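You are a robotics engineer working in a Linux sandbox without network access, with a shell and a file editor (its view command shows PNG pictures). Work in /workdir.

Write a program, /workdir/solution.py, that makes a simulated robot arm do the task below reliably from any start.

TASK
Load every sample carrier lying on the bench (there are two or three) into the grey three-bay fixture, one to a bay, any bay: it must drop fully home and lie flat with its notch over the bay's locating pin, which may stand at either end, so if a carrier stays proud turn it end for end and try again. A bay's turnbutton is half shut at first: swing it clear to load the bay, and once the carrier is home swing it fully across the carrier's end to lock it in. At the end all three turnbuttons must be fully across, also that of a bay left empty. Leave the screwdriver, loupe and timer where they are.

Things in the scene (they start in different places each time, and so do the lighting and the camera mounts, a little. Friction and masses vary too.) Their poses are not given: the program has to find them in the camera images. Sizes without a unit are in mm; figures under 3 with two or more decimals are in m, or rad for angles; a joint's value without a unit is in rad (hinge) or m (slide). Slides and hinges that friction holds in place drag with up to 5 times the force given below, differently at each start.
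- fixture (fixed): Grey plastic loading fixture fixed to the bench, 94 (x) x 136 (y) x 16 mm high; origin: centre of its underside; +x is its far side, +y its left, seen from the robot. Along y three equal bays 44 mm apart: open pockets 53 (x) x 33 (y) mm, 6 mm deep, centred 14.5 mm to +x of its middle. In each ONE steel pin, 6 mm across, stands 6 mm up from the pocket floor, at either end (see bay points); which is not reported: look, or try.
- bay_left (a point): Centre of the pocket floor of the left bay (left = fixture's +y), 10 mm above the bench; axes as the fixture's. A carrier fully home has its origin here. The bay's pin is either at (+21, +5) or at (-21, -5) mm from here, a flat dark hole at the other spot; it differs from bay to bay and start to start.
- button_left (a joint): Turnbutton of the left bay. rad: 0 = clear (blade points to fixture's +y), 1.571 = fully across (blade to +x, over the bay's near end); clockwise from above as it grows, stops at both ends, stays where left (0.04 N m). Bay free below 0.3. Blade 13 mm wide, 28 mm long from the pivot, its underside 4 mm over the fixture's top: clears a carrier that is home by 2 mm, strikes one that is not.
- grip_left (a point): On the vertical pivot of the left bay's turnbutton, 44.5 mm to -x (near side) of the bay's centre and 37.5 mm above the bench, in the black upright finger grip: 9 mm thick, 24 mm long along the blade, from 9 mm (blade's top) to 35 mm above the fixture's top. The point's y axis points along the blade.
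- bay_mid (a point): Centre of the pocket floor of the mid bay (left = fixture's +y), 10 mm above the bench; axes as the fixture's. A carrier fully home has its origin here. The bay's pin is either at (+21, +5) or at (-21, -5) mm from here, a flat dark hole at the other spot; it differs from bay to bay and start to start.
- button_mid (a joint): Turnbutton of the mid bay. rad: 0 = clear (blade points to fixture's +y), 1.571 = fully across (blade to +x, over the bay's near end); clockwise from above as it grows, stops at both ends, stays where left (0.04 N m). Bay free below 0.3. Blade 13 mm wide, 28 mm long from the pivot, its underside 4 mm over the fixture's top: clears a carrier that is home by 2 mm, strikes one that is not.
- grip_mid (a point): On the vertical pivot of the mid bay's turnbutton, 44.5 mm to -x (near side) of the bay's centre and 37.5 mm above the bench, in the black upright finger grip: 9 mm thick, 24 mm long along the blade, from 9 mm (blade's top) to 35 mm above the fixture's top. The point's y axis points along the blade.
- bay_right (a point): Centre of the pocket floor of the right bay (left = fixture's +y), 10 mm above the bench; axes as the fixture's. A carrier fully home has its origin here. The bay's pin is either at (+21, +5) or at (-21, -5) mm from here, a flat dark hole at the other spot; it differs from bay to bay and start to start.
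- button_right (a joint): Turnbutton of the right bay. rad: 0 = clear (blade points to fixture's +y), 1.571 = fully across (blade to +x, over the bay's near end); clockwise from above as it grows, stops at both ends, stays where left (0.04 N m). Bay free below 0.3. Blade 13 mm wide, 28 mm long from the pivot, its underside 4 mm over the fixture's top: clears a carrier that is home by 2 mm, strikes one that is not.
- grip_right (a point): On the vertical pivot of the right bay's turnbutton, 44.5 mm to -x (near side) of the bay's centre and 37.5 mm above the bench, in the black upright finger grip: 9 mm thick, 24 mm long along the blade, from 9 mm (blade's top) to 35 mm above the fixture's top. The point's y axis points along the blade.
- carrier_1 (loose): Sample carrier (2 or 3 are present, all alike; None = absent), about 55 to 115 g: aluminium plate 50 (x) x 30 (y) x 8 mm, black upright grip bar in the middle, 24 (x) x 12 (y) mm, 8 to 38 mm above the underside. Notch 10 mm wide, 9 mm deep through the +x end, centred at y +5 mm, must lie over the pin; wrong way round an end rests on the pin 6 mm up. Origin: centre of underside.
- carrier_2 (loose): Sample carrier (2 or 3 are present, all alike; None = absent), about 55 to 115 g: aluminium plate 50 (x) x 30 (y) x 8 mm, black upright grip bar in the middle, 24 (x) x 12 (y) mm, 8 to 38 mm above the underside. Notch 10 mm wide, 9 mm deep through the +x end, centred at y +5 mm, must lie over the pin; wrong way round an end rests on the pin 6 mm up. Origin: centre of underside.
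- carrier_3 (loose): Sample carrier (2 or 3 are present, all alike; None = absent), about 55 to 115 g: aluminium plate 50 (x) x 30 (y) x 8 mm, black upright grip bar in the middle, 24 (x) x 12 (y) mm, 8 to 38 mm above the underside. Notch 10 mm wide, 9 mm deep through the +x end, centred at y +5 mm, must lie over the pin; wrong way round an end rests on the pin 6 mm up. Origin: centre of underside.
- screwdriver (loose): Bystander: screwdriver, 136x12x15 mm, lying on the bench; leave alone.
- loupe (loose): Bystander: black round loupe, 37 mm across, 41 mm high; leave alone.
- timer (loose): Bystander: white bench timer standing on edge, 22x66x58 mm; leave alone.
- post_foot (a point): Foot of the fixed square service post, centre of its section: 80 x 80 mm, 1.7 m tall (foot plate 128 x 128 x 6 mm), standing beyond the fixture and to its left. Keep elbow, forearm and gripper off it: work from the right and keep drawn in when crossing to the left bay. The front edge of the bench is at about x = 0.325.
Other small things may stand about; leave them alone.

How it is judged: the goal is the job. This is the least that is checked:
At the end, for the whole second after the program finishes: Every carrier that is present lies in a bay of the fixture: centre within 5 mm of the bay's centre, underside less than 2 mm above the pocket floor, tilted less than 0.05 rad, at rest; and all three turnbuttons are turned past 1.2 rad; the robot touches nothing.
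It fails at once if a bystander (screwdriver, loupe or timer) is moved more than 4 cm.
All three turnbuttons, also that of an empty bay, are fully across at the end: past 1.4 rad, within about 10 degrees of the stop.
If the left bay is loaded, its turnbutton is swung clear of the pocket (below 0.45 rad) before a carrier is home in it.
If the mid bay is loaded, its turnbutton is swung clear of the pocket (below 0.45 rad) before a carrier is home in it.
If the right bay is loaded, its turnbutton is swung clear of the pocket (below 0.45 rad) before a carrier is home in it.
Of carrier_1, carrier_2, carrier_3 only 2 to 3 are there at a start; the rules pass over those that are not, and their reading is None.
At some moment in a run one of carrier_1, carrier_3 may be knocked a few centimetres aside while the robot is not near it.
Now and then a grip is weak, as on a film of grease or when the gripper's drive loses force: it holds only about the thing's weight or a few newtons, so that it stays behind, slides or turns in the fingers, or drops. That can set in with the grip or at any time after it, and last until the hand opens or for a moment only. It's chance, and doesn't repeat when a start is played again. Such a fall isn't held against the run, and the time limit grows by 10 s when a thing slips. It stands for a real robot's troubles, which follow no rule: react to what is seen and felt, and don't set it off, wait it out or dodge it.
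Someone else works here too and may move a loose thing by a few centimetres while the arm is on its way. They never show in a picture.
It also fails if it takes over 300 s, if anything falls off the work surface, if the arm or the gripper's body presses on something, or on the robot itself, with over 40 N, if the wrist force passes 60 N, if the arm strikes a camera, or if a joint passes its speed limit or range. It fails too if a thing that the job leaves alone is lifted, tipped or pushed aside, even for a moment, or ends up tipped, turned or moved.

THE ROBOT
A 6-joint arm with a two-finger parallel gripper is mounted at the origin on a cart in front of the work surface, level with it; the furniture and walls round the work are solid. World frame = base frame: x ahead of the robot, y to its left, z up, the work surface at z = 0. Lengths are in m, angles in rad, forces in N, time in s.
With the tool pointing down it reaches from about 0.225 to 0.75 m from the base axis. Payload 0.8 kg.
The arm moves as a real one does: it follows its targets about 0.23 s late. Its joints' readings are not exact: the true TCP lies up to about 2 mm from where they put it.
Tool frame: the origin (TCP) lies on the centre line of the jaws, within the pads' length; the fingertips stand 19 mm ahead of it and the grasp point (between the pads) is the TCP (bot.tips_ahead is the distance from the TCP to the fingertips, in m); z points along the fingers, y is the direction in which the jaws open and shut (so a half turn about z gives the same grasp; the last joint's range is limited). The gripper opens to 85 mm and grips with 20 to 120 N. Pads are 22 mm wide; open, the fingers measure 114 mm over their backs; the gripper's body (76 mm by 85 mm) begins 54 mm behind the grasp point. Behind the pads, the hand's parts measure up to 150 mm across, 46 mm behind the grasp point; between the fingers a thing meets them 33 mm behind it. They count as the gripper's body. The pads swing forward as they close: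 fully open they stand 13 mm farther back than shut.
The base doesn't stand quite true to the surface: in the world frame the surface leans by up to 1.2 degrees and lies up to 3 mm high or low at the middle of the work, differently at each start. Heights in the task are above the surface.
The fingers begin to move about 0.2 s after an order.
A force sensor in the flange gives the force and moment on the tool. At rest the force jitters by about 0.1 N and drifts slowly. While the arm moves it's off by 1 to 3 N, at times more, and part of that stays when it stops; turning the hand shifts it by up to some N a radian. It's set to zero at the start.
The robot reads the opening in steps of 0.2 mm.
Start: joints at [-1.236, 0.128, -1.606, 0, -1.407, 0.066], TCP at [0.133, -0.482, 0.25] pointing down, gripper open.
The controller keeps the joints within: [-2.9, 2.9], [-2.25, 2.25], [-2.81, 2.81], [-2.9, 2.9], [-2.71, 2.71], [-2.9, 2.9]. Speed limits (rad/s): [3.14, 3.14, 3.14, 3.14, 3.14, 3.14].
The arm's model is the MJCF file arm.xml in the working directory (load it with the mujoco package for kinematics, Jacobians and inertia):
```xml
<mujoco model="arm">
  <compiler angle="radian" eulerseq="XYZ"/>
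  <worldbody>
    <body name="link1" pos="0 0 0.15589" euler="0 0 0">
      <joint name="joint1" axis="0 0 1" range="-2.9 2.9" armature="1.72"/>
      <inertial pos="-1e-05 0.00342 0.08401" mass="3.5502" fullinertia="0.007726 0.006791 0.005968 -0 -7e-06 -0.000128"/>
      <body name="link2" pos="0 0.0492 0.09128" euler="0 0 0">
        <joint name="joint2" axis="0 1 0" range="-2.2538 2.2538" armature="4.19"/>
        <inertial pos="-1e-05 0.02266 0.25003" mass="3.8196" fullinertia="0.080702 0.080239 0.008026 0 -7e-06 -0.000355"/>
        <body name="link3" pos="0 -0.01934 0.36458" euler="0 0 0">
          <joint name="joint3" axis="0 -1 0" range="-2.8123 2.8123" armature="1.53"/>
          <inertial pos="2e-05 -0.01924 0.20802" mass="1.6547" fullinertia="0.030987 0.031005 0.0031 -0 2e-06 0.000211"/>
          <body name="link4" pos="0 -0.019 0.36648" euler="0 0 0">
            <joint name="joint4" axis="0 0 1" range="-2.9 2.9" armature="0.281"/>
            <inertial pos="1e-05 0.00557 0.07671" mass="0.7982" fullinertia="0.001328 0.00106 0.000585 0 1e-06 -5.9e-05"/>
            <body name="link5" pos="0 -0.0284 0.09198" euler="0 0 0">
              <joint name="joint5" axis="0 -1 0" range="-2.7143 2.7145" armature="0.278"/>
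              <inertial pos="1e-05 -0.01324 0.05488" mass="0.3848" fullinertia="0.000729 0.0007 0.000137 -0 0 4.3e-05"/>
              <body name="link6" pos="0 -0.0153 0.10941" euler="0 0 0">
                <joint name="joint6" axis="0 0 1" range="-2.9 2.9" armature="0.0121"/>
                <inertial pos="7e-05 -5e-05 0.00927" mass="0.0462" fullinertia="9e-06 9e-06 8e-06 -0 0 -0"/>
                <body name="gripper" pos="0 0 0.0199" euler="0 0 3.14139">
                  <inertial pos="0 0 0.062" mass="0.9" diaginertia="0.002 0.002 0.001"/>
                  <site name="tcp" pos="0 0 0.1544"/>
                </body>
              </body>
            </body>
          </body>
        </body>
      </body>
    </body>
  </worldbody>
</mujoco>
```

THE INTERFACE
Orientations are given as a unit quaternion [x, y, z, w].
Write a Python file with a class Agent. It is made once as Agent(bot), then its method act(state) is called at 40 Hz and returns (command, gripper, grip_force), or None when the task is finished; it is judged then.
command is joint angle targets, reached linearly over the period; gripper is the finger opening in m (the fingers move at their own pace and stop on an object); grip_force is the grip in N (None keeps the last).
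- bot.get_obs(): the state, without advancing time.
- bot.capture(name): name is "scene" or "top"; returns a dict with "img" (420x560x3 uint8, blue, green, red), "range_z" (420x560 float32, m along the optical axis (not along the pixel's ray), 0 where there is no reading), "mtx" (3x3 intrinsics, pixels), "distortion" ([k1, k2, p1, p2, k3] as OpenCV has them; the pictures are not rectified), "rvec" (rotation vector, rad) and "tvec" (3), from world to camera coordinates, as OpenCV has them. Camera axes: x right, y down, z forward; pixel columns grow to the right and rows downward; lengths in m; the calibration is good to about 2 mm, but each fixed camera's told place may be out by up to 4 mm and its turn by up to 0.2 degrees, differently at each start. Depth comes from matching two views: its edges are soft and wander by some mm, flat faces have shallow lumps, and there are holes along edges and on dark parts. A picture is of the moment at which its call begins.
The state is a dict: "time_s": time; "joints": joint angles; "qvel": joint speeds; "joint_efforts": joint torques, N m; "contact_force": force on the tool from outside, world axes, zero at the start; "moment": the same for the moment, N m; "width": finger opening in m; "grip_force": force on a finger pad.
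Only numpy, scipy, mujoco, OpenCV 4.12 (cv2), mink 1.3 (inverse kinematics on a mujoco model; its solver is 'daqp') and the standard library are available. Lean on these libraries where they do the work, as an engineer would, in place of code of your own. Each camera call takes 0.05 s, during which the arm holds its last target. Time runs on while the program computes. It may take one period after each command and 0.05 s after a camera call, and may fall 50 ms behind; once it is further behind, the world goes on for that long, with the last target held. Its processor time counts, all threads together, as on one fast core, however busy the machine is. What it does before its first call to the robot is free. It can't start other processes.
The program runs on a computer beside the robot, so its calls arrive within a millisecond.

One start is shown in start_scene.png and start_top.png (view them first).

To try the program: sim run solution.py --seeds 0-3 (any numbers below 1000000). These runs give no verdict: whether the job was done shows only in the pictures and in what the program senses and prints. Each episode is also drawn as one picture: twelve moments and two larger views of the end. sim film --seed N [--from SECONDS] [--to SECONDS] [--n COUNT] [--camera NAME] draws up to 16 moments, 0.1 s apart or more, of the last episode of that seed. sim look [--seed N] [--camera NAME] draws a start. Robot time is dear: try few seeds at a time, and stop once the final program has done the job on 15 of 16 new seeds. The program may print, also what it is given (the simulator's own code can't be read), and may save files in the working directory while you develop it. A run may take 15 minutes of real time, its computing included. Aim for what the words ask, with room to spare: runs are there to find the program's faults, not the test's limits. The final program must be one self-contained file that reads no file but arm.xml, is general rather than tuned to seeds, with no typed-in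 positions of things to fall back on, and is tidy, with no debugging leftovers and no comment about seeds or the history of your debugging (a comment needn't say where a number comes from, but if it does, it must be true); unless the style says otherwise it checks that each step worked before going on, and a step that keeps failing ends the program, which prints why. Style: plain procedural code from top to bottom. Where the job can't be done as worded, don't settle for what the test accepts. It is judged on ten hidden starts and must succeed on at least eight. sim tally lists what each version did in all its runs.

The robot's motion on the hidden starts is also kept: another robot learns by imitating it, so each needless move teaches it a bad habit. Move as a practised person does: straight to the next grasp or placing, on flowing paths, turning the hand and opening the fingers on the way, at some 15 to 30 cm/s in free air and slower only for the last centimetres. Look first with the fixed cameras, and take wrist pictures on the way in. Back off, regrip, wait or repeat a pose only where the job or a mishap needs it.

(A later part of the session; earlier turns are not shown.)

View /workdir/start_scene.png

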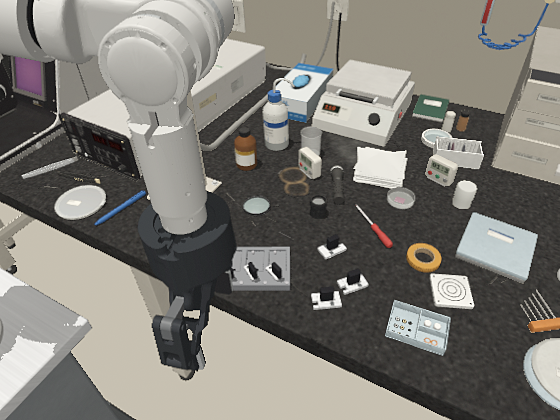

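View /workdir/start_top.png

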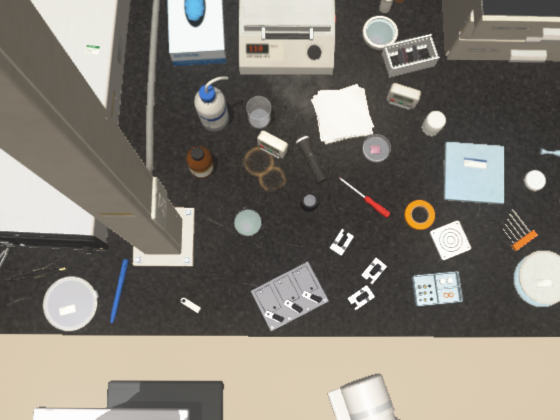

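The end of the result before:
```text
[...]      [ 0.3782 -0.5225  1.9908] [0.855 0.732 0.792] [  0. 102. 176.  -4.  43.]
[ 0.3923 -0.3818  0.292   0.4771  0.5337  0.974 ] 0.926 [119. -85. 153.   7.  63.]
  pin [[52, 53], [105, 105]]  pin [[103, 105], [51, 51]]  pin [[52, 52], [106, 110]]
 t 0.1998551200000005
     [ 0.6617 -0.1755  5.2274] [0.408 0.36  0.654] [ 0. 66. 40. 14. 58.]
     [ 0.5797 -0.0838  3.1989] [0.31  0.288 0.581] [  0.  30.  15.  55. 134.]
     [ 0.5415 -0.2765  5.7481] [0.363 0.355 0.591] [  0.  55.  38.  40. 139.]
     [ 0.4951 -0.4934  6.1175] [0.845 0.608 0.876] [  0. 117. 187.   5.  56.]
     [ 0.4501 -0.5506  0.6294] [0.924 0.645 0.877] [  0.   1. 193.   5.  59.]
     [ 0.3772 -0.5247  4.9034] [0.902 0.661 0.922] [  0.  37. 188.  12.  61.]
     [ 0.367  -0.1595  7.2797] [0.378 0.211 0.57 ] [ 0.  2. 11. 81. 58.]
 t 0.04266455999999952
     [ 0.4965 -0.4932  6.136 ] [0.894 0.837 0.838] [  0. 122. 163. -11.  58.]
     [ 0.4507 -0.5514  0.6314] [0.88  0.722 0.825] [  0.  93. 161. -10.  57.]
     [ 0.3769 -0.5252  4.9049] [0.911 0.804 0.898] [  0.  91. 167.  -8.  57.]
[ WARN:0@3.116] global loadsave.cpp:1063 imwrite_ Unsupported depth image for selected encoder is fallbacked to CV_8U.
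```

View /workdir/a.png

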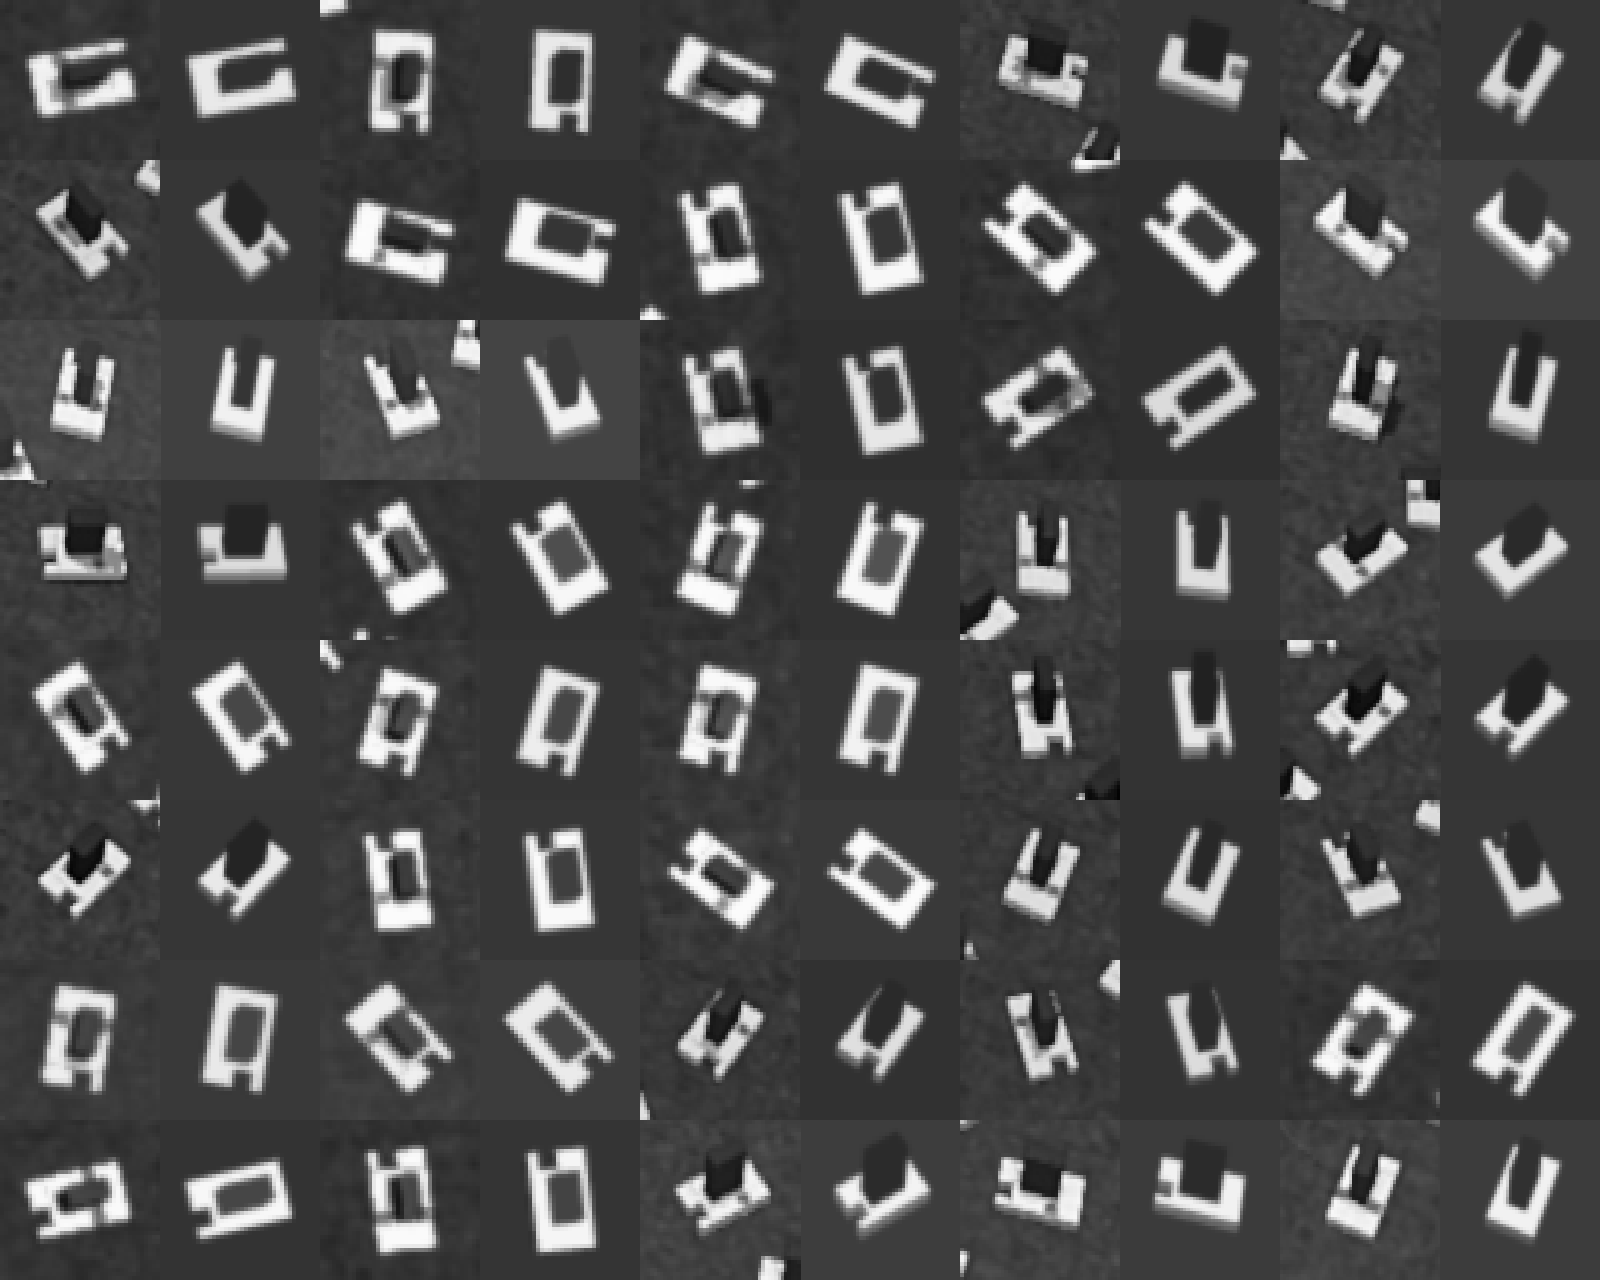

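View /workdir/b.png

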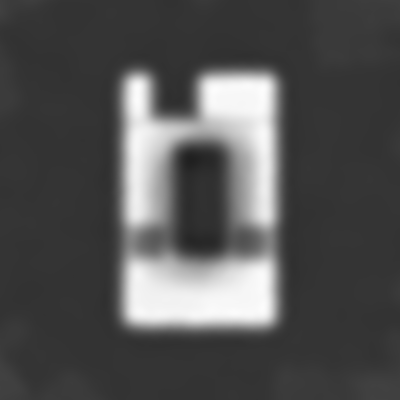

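```bash
cd /workdir; cat > mot.py <<'E'
import mujoco, mink, pickle
DT=0.025
model = mujoco.MjModel.from_xml_path("arm.xml")
plan = mink.Configuration(model); felt = mink.Configuration(model)
task = mink.FrameTask("tcp", "site", 1.0, 1.0)
DOWN=np.diag([1.,-1,-1])
R = SimpleNamespace()
def hand_pose(q):
    felt.update(q); T=felt.get_transform_frame_to_world("tcp","site")
    x=R.axes.T@T.rotation().as_matrix()[:,0]
    return np.r_[R.axes.T@(T.translation()-R.origin), np.arctan2(x[1],x[0])]
def joints_for(p):
    task.set_target(mink.SE3.from_rotation_and_translation(mink.SO3.from_matrix(R.axes@rot_z(p[3])@DOWN),R.axes@p[:3]+R.origin))
    for _ in range(2):
        plan.integrate_inplace(mink.solve_ik(plan,[task],1.0,"daqp",1e-8,limits=[]),1.0)
    return plan.q
def stroke(goal,T):
    R.strokes.append([np.array(goal)-R.goal,T,0.]);R.goal=np.array(goal,float)
def tick():
    p=R.goal.copy()
    for s in R.strokes:
        s[2]+=DT;u=min(s[2]/s[1],1);p-=s[0]*(1-u**3*(10-15*u+6*u*u))
    R.strokes=[s for s in R.strokes if s[2]<s[1]]
    R.state=yield joints_for(p),R.opening,R.grip
    s=R.state
    R.log.append(np.r_[s['time_s'],p,hand_pose(s['joints']),R.axes.T@s['contact_force'],R.axes.T@s['moment'],s['width'],s['grip_force'],R.opening])
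def wait(T):
    for _ in range(round(T/DT)): yield from tick()
def go(g,T,extra=0):
    stroke(g,T); yield from wait(T+extra)
class Agent:
    def __init__(s,bot):
        R.bot=bot;R.state=bot.get_obs();s.g=None
    def act(s,st):
        try:
            if s.g is None:
                s.g=job();return next(s.g)
            return s.g.send(st)
        except StopIteration:
            pickle.dump(np.array(R.log),open('log_%d.pkl'%R.tag,'wb'));return None
def job():
    top,sc=R.bot.capture('top'),R.bot.capture('scene')
    p1,p2=bench_plane(top),bench_plane(sc);pl=(p1+p2)/2
    R.axes=plane_axes(pl);R.origin=np.array([0,0,pl[2]]);R.strokes=[];R.log=[];R.opening=.026;R.grip=20
    plan.update(R.state['joints']);R.goal=hand_pose(R.state['joints']);print(R.goal)
    v=make_view(top,p1);x=find_fixture(v)[0];print(x);R.tag=int(x[0]*1e4)
    F=np.r_[x[:2],0,x[2]]
    c=[f[0] for f in find_carriers(v,F[:3],.33) if f[1]>.7][0]
    pv=placed(np.array([PIVOT_X,.044,0]),F);yaw=F[3]+np.pi/2-x[3]
    yaw=R.goal[3]+(yaw-R.goal[3]+np.pi/2)%np.pi-np.pi/2
    P=np.r_[pv[:2],.05,yaw]
    yield from go(P+[0,0,.04,0],1.6)
    yield from go(P,.8,.4)
    R.opening=0;yield from wait(1.2)
    n=np.array([-np.sin(yaw),np.cos(yaw),0,0]);t=np.array([np.cos(yaw),np.sin(yaw),0,0])
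    yield from go(P+n*.004,.5,.5);yield from go(P-n*.004,2,.5);yield from go(P,.3,.6)
    yield from go(P+[0,0,0,x[3]],1.5,.6)
    R.opening=.026;yield from wait(.6)
    yield from go(R.goal+[0,0,.05,0],.6)
    yaw=R.goal[3]+(c[2]-R.goal[3]+np.pi/2)%np.pi-np.pi/2
    R.opening=.032
    C=np.r_[c[:2],.036,yaw]
    yield from go(C+[0,0,.05,0],1.2);yield from go(C,.8,.3)
    R.opening=0;R.grip=40;yield from wait(1.)
    yield from go(C-[0,0,.0015,0],.5,.5)
    yield from go(C+[0,0,.03,0],.6,.5)
    yield from go(C+[0,0,.003,0],.6,.5)
    yield from go(C-[0,0,.001,0],.5,.5)
    R.opening=.03;yield from wait(.6)
    yield from go(C+[0,0,.05,0],.6,.3)
    print(plan.q)
E
cat per.py mot.py > e1.py; sim run e1.py --seeds 0-1; ls . pics; python -c "import matplotlib"
```

```text
seed 0: ran (22.22 s, 0.12 s of it while the program computed)
  peaks (forces smoothed over 0.04 s; joint_speed as a share of its limit): {'wrist_N': 23.42, 'joint_speed': 0.47}
  printed:
    [ 0.13218012 -0.47856942  0.24486608 -1.30200656]
    [ 0.38939367 -0.38161588  0.25394773  0.840463    0.63421484  0.46369655]
    [-0.7140291   0.80903955 -1.0370303   0.0087851  -1.30577806  1.11789579]
seed 1: ran (22.27 s, 0.17 s of it while the program computed)
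  peaks (forces smoothed over 0.04 s; joint_speed as a share of its limit): {'wrist_N': 31.62, 'joint_speed': 0.37}
  printed:
    [ 0.12873086 -0.481334    0.2448114  -1.30206544]
    [ 0.38196509 -0.35667816  0.53268391  0.78293175  0.47001525  0.8323103 ]
    [-0.72393677  0.80311724 -1.05988253 -0.0099155  -1.29192848  0.67296862]
seed 0 drawn, picture: /workdir/pics/film_14_0.png
seed 1 drawn, picture: /workdir/pics/film_14_1.png
2 run
.:
a.png
arm.xml
b.png
data
e1.py
grab.py
log_3819.pkl
log_3893.pkl
mot.py
per.py
pics
start_scene.png
start_top.png
t1.py
v1.py
v2.py
v3.py

pics:
film_14_0.png
film_14_1.png
look_1.png
look_2.png
Traceback (most recent call last):
  File "<string>", line 1, in <module>
    import matplotlib
ModuleNotFoundError: No module named 'matplotlib'
```

```bash
cd /workdir; cat > pl.py <<'E'
import numpy as np,cv2,pickle,sys
def plot(t,panels,out,W=1600,H=190):
    ims=[]
    for name,ys in panels:
        ys=np.array(ys).reshape(len(t),-1);im=np.full((H,W,3),255,np.uint8);lo,hi=ys.min(),ys.max()+1e-9
        X=lambda t_:60+(t_-t[0])/(t[-1]-t[0])*(W-70);Y=lambda y:H-12-(y-lo)/(hi-lo)*(H-24)
        st=10**np.floor(np.log10((hi-lo)/2));st*=1 if (hi-lo)/st<8 else 2 if (hi-lo)/st<16 else 5
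        for g in np.arange(np.ceil(lo/st)*st,hi,st):
            cv2.line(im,(60,int(Y(g))),(W,int(Y(g))),(225,)*3);cv2.putText(im,'%.3g'%round(g,6),(2,int(Y(g))+4),0,.4,(0,0,0))
        for g in np.arange(np.ceil(t[0]),t[-1]):
            cv2.line(im,(int(X(g)),0),(int(X(g)),H),(225,)*3);cv2.putText(im,'%d'%g,(int(X(g)),H-2),0,.35,(0,0,0))
        for y,c in zip(ys.T,[(0,0,220),(0,150,0),(220,0,0),(0,0,0)]):
            cv2.polylines(im,[np.c_[X(t),Y(y)].astype(np.int32)],False,c,1,cv2.LINE_AA)
        cv2.putText(im,name,(70,14),0,.5,(0,0,0));im[-1]=0;ims.append(im)
    cv2.imwrite(out,np.vstack(ims))
def show(L,t0,t1,out):
    L=L[(L[:,0]>t0)&(L[:,0]<t1)];t=L[:,0];y=L[:,8]
    h=lambda v:np.c_[v[:,0]*np.cos(y)+v[:,1]*np.sin(y),-v[:,0]*np.sin(y)+v[:,1]*np.cos(y),v[:,2]]
    plot(t,[('xy-mean mm cmd(r,g) meas(b,k)',1000*(L[:,[1,2,5,6]]-L[:,[1,2,1,2]].mean(0))),('z',1000*L[:,[3,7]]),('yaw',L[:,[4,8]]),('meas-cmd hand',np.clip(1000*h(L[:,5:8]-L[:,1:4]),-4,4)),('F hand',h(L[:,9:12])),('M hand',h(L[:,12:15])),('w',np.clip(1000*L[:,[15,17]],0,35)),('gf',L[:,16])],out)
if __name__=='__main__':
    show(pickle.load(open(sys.argv[1],'rb')),float(sys.argv[2]),float(sys.argv[3]),sys.argv[4])
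E
python pl.py log_3819.pkl 2 23 a.png; python pl.py log_3893.pkl 2 23 b.png
```

View /workdir/a.png

View /workdir/b.png

View /workdir/pics/film_14_1.png

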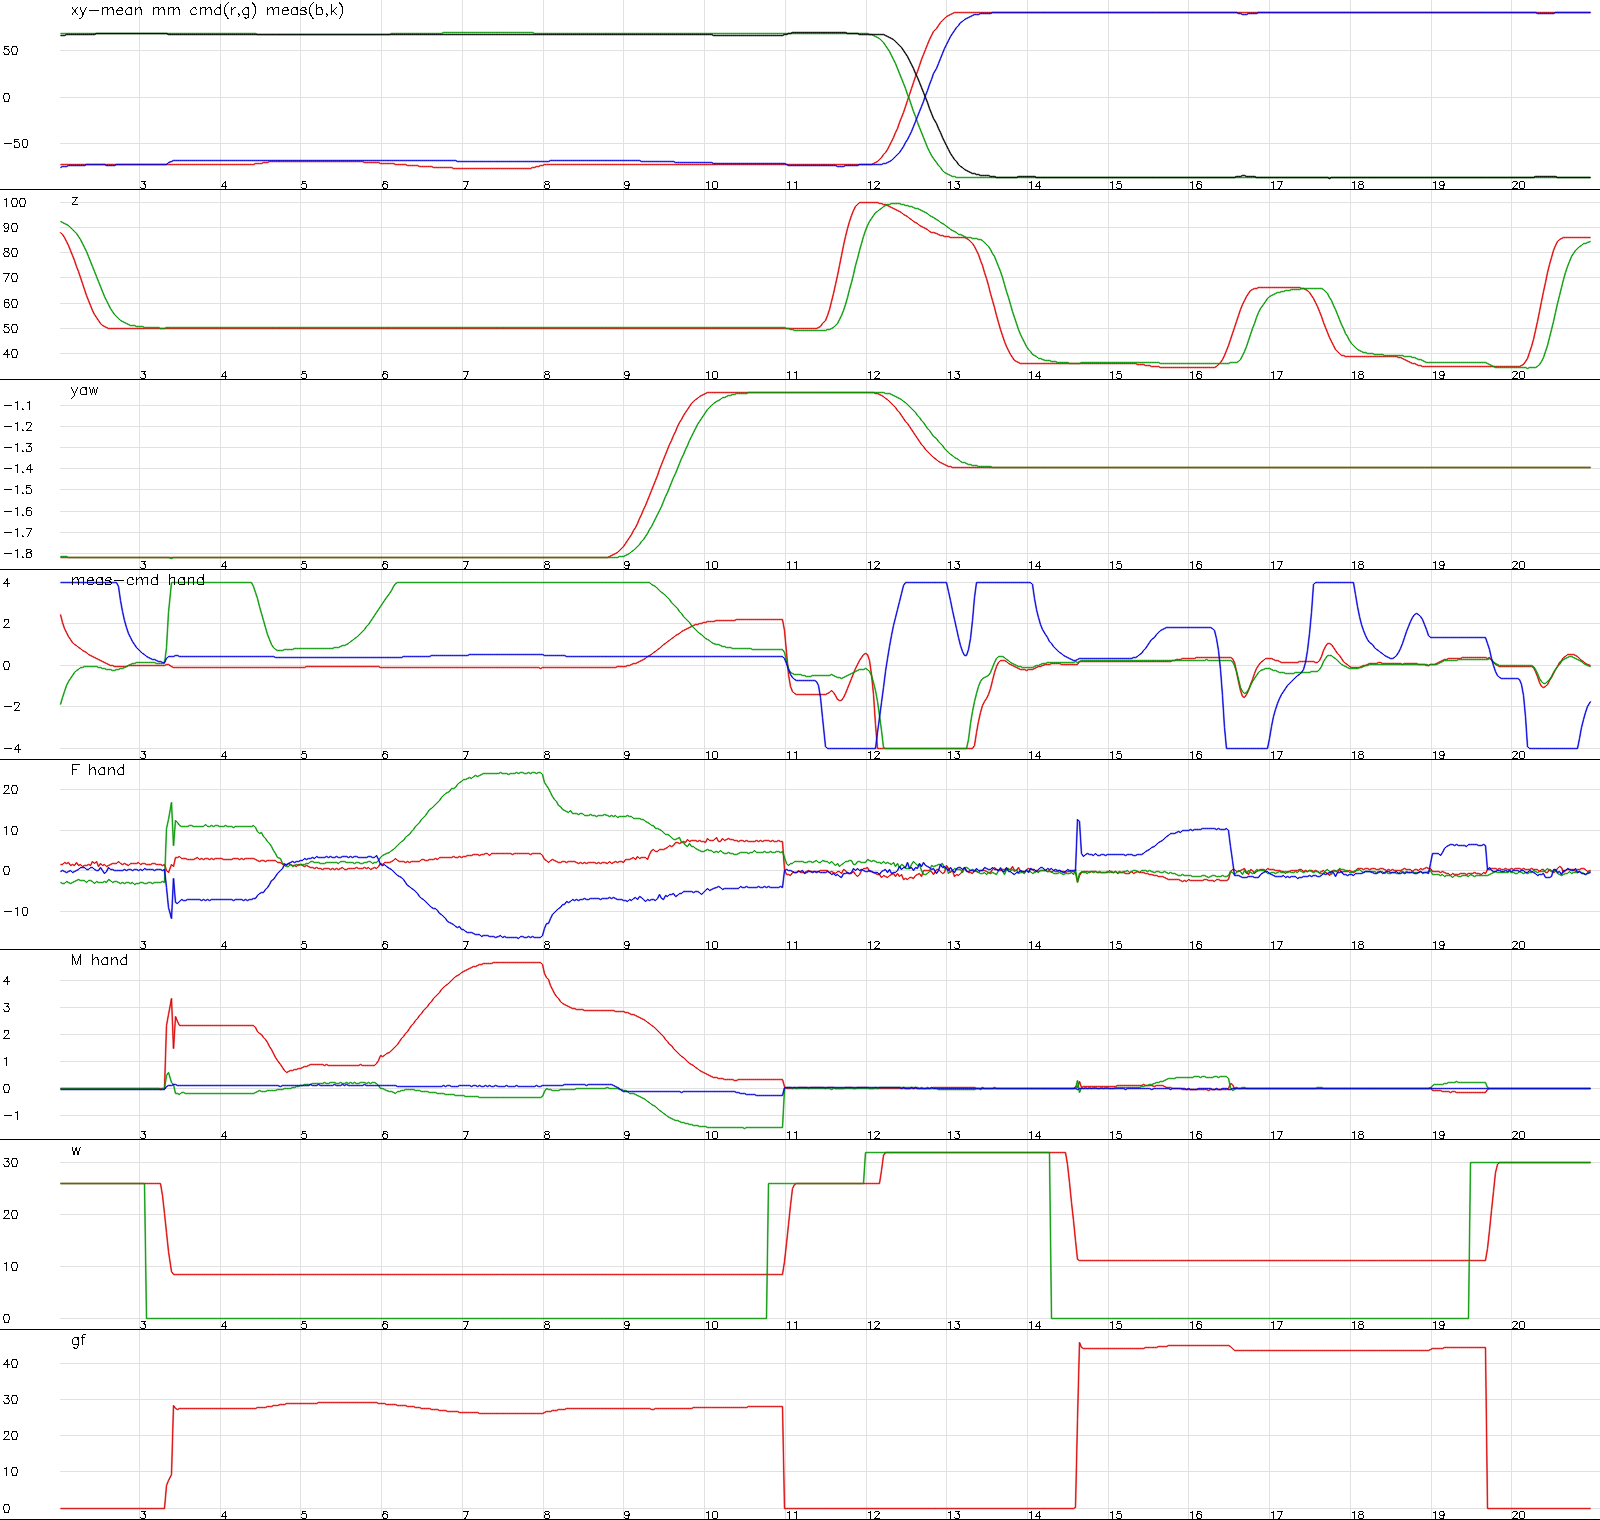

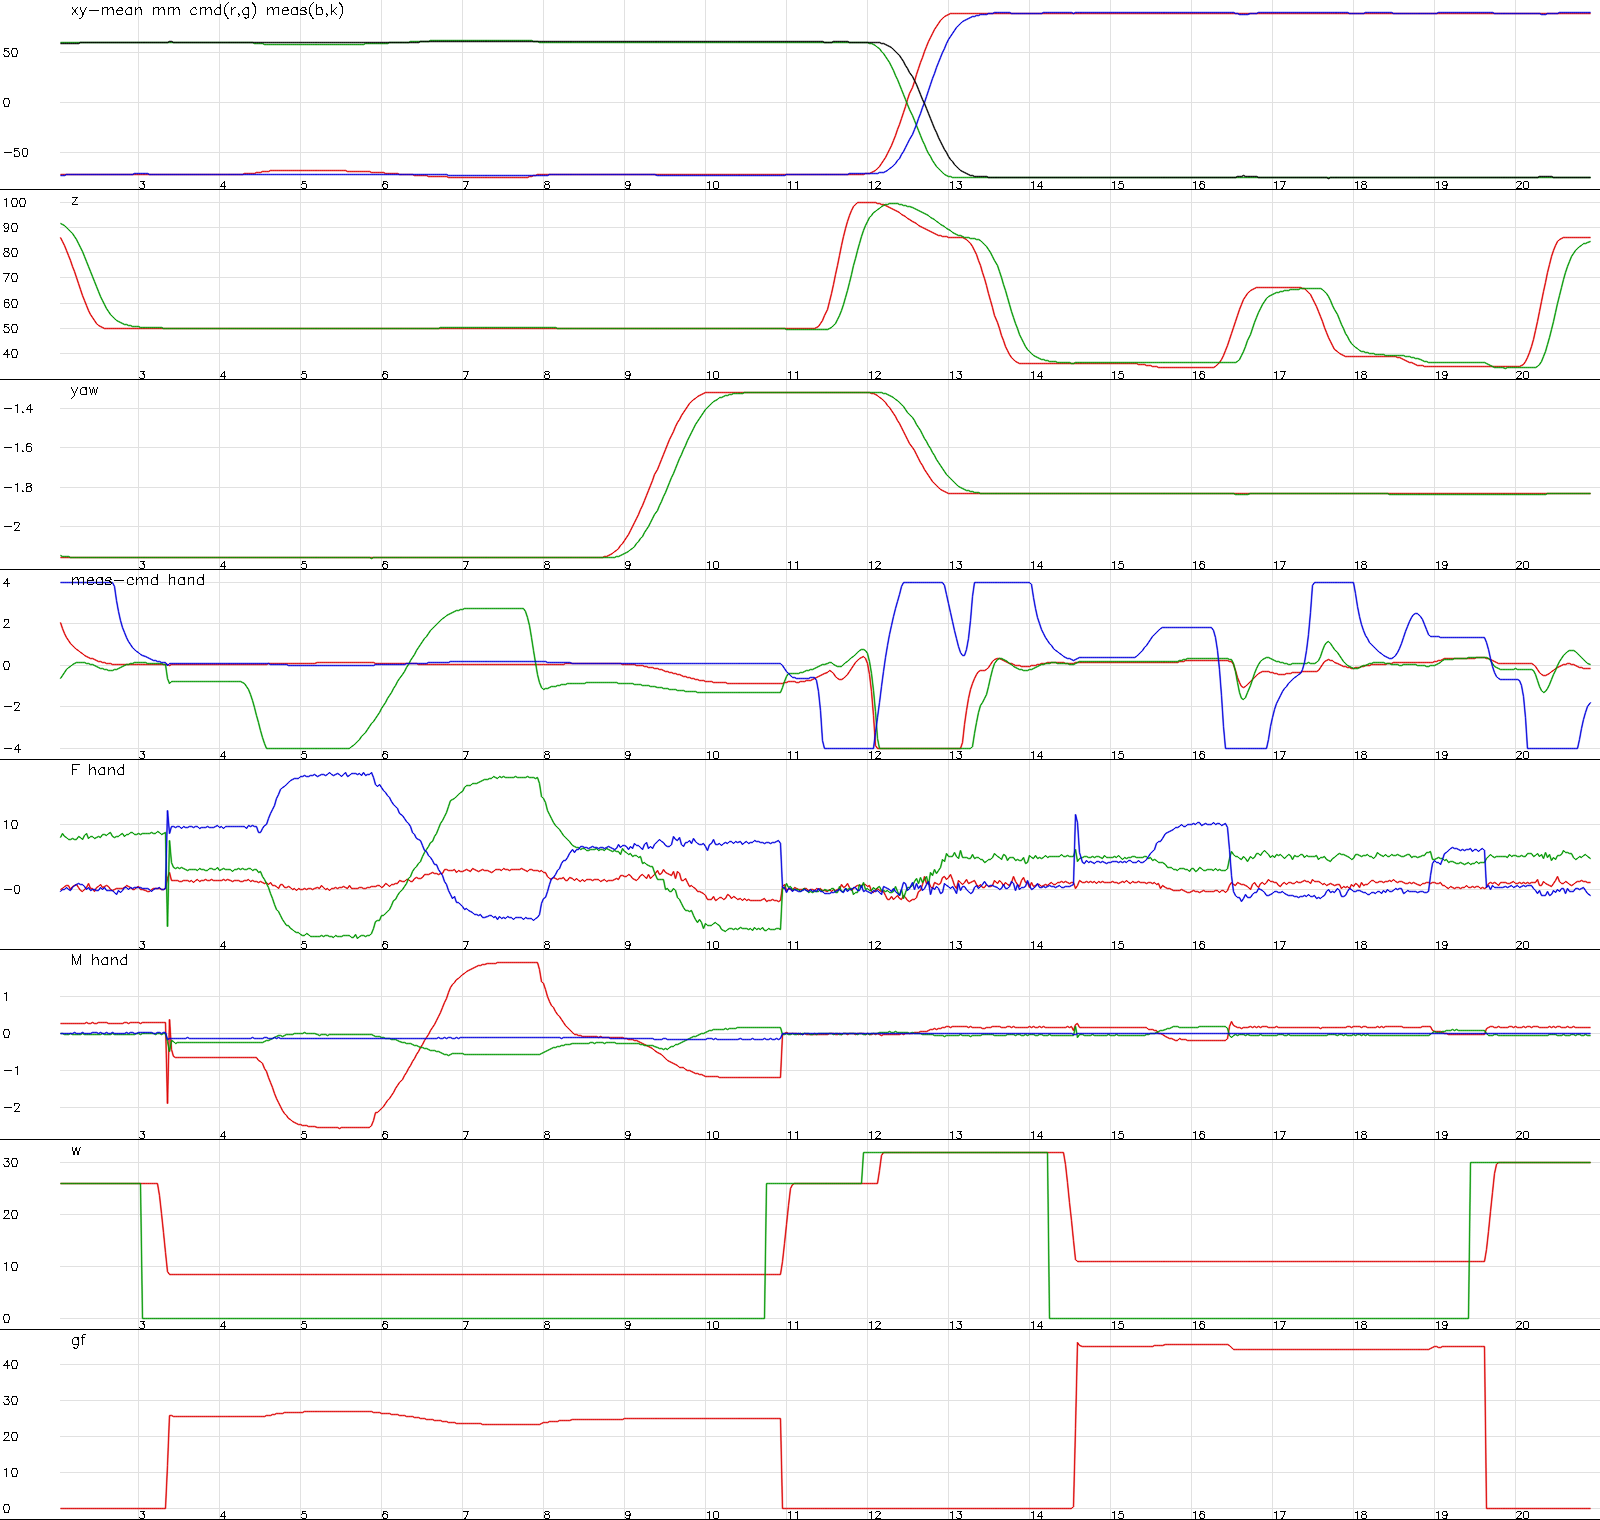

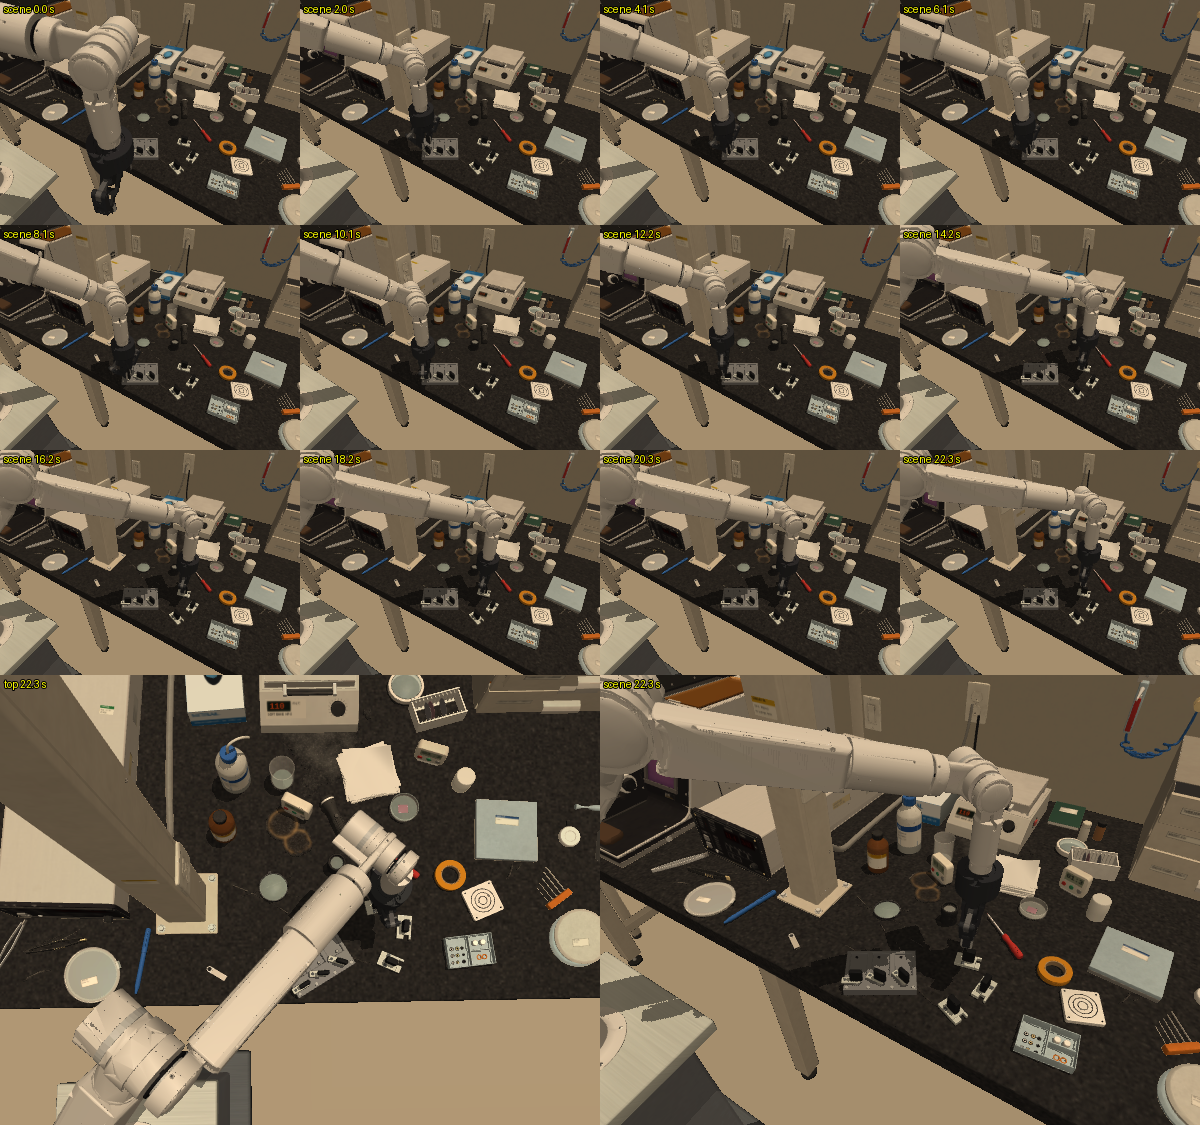

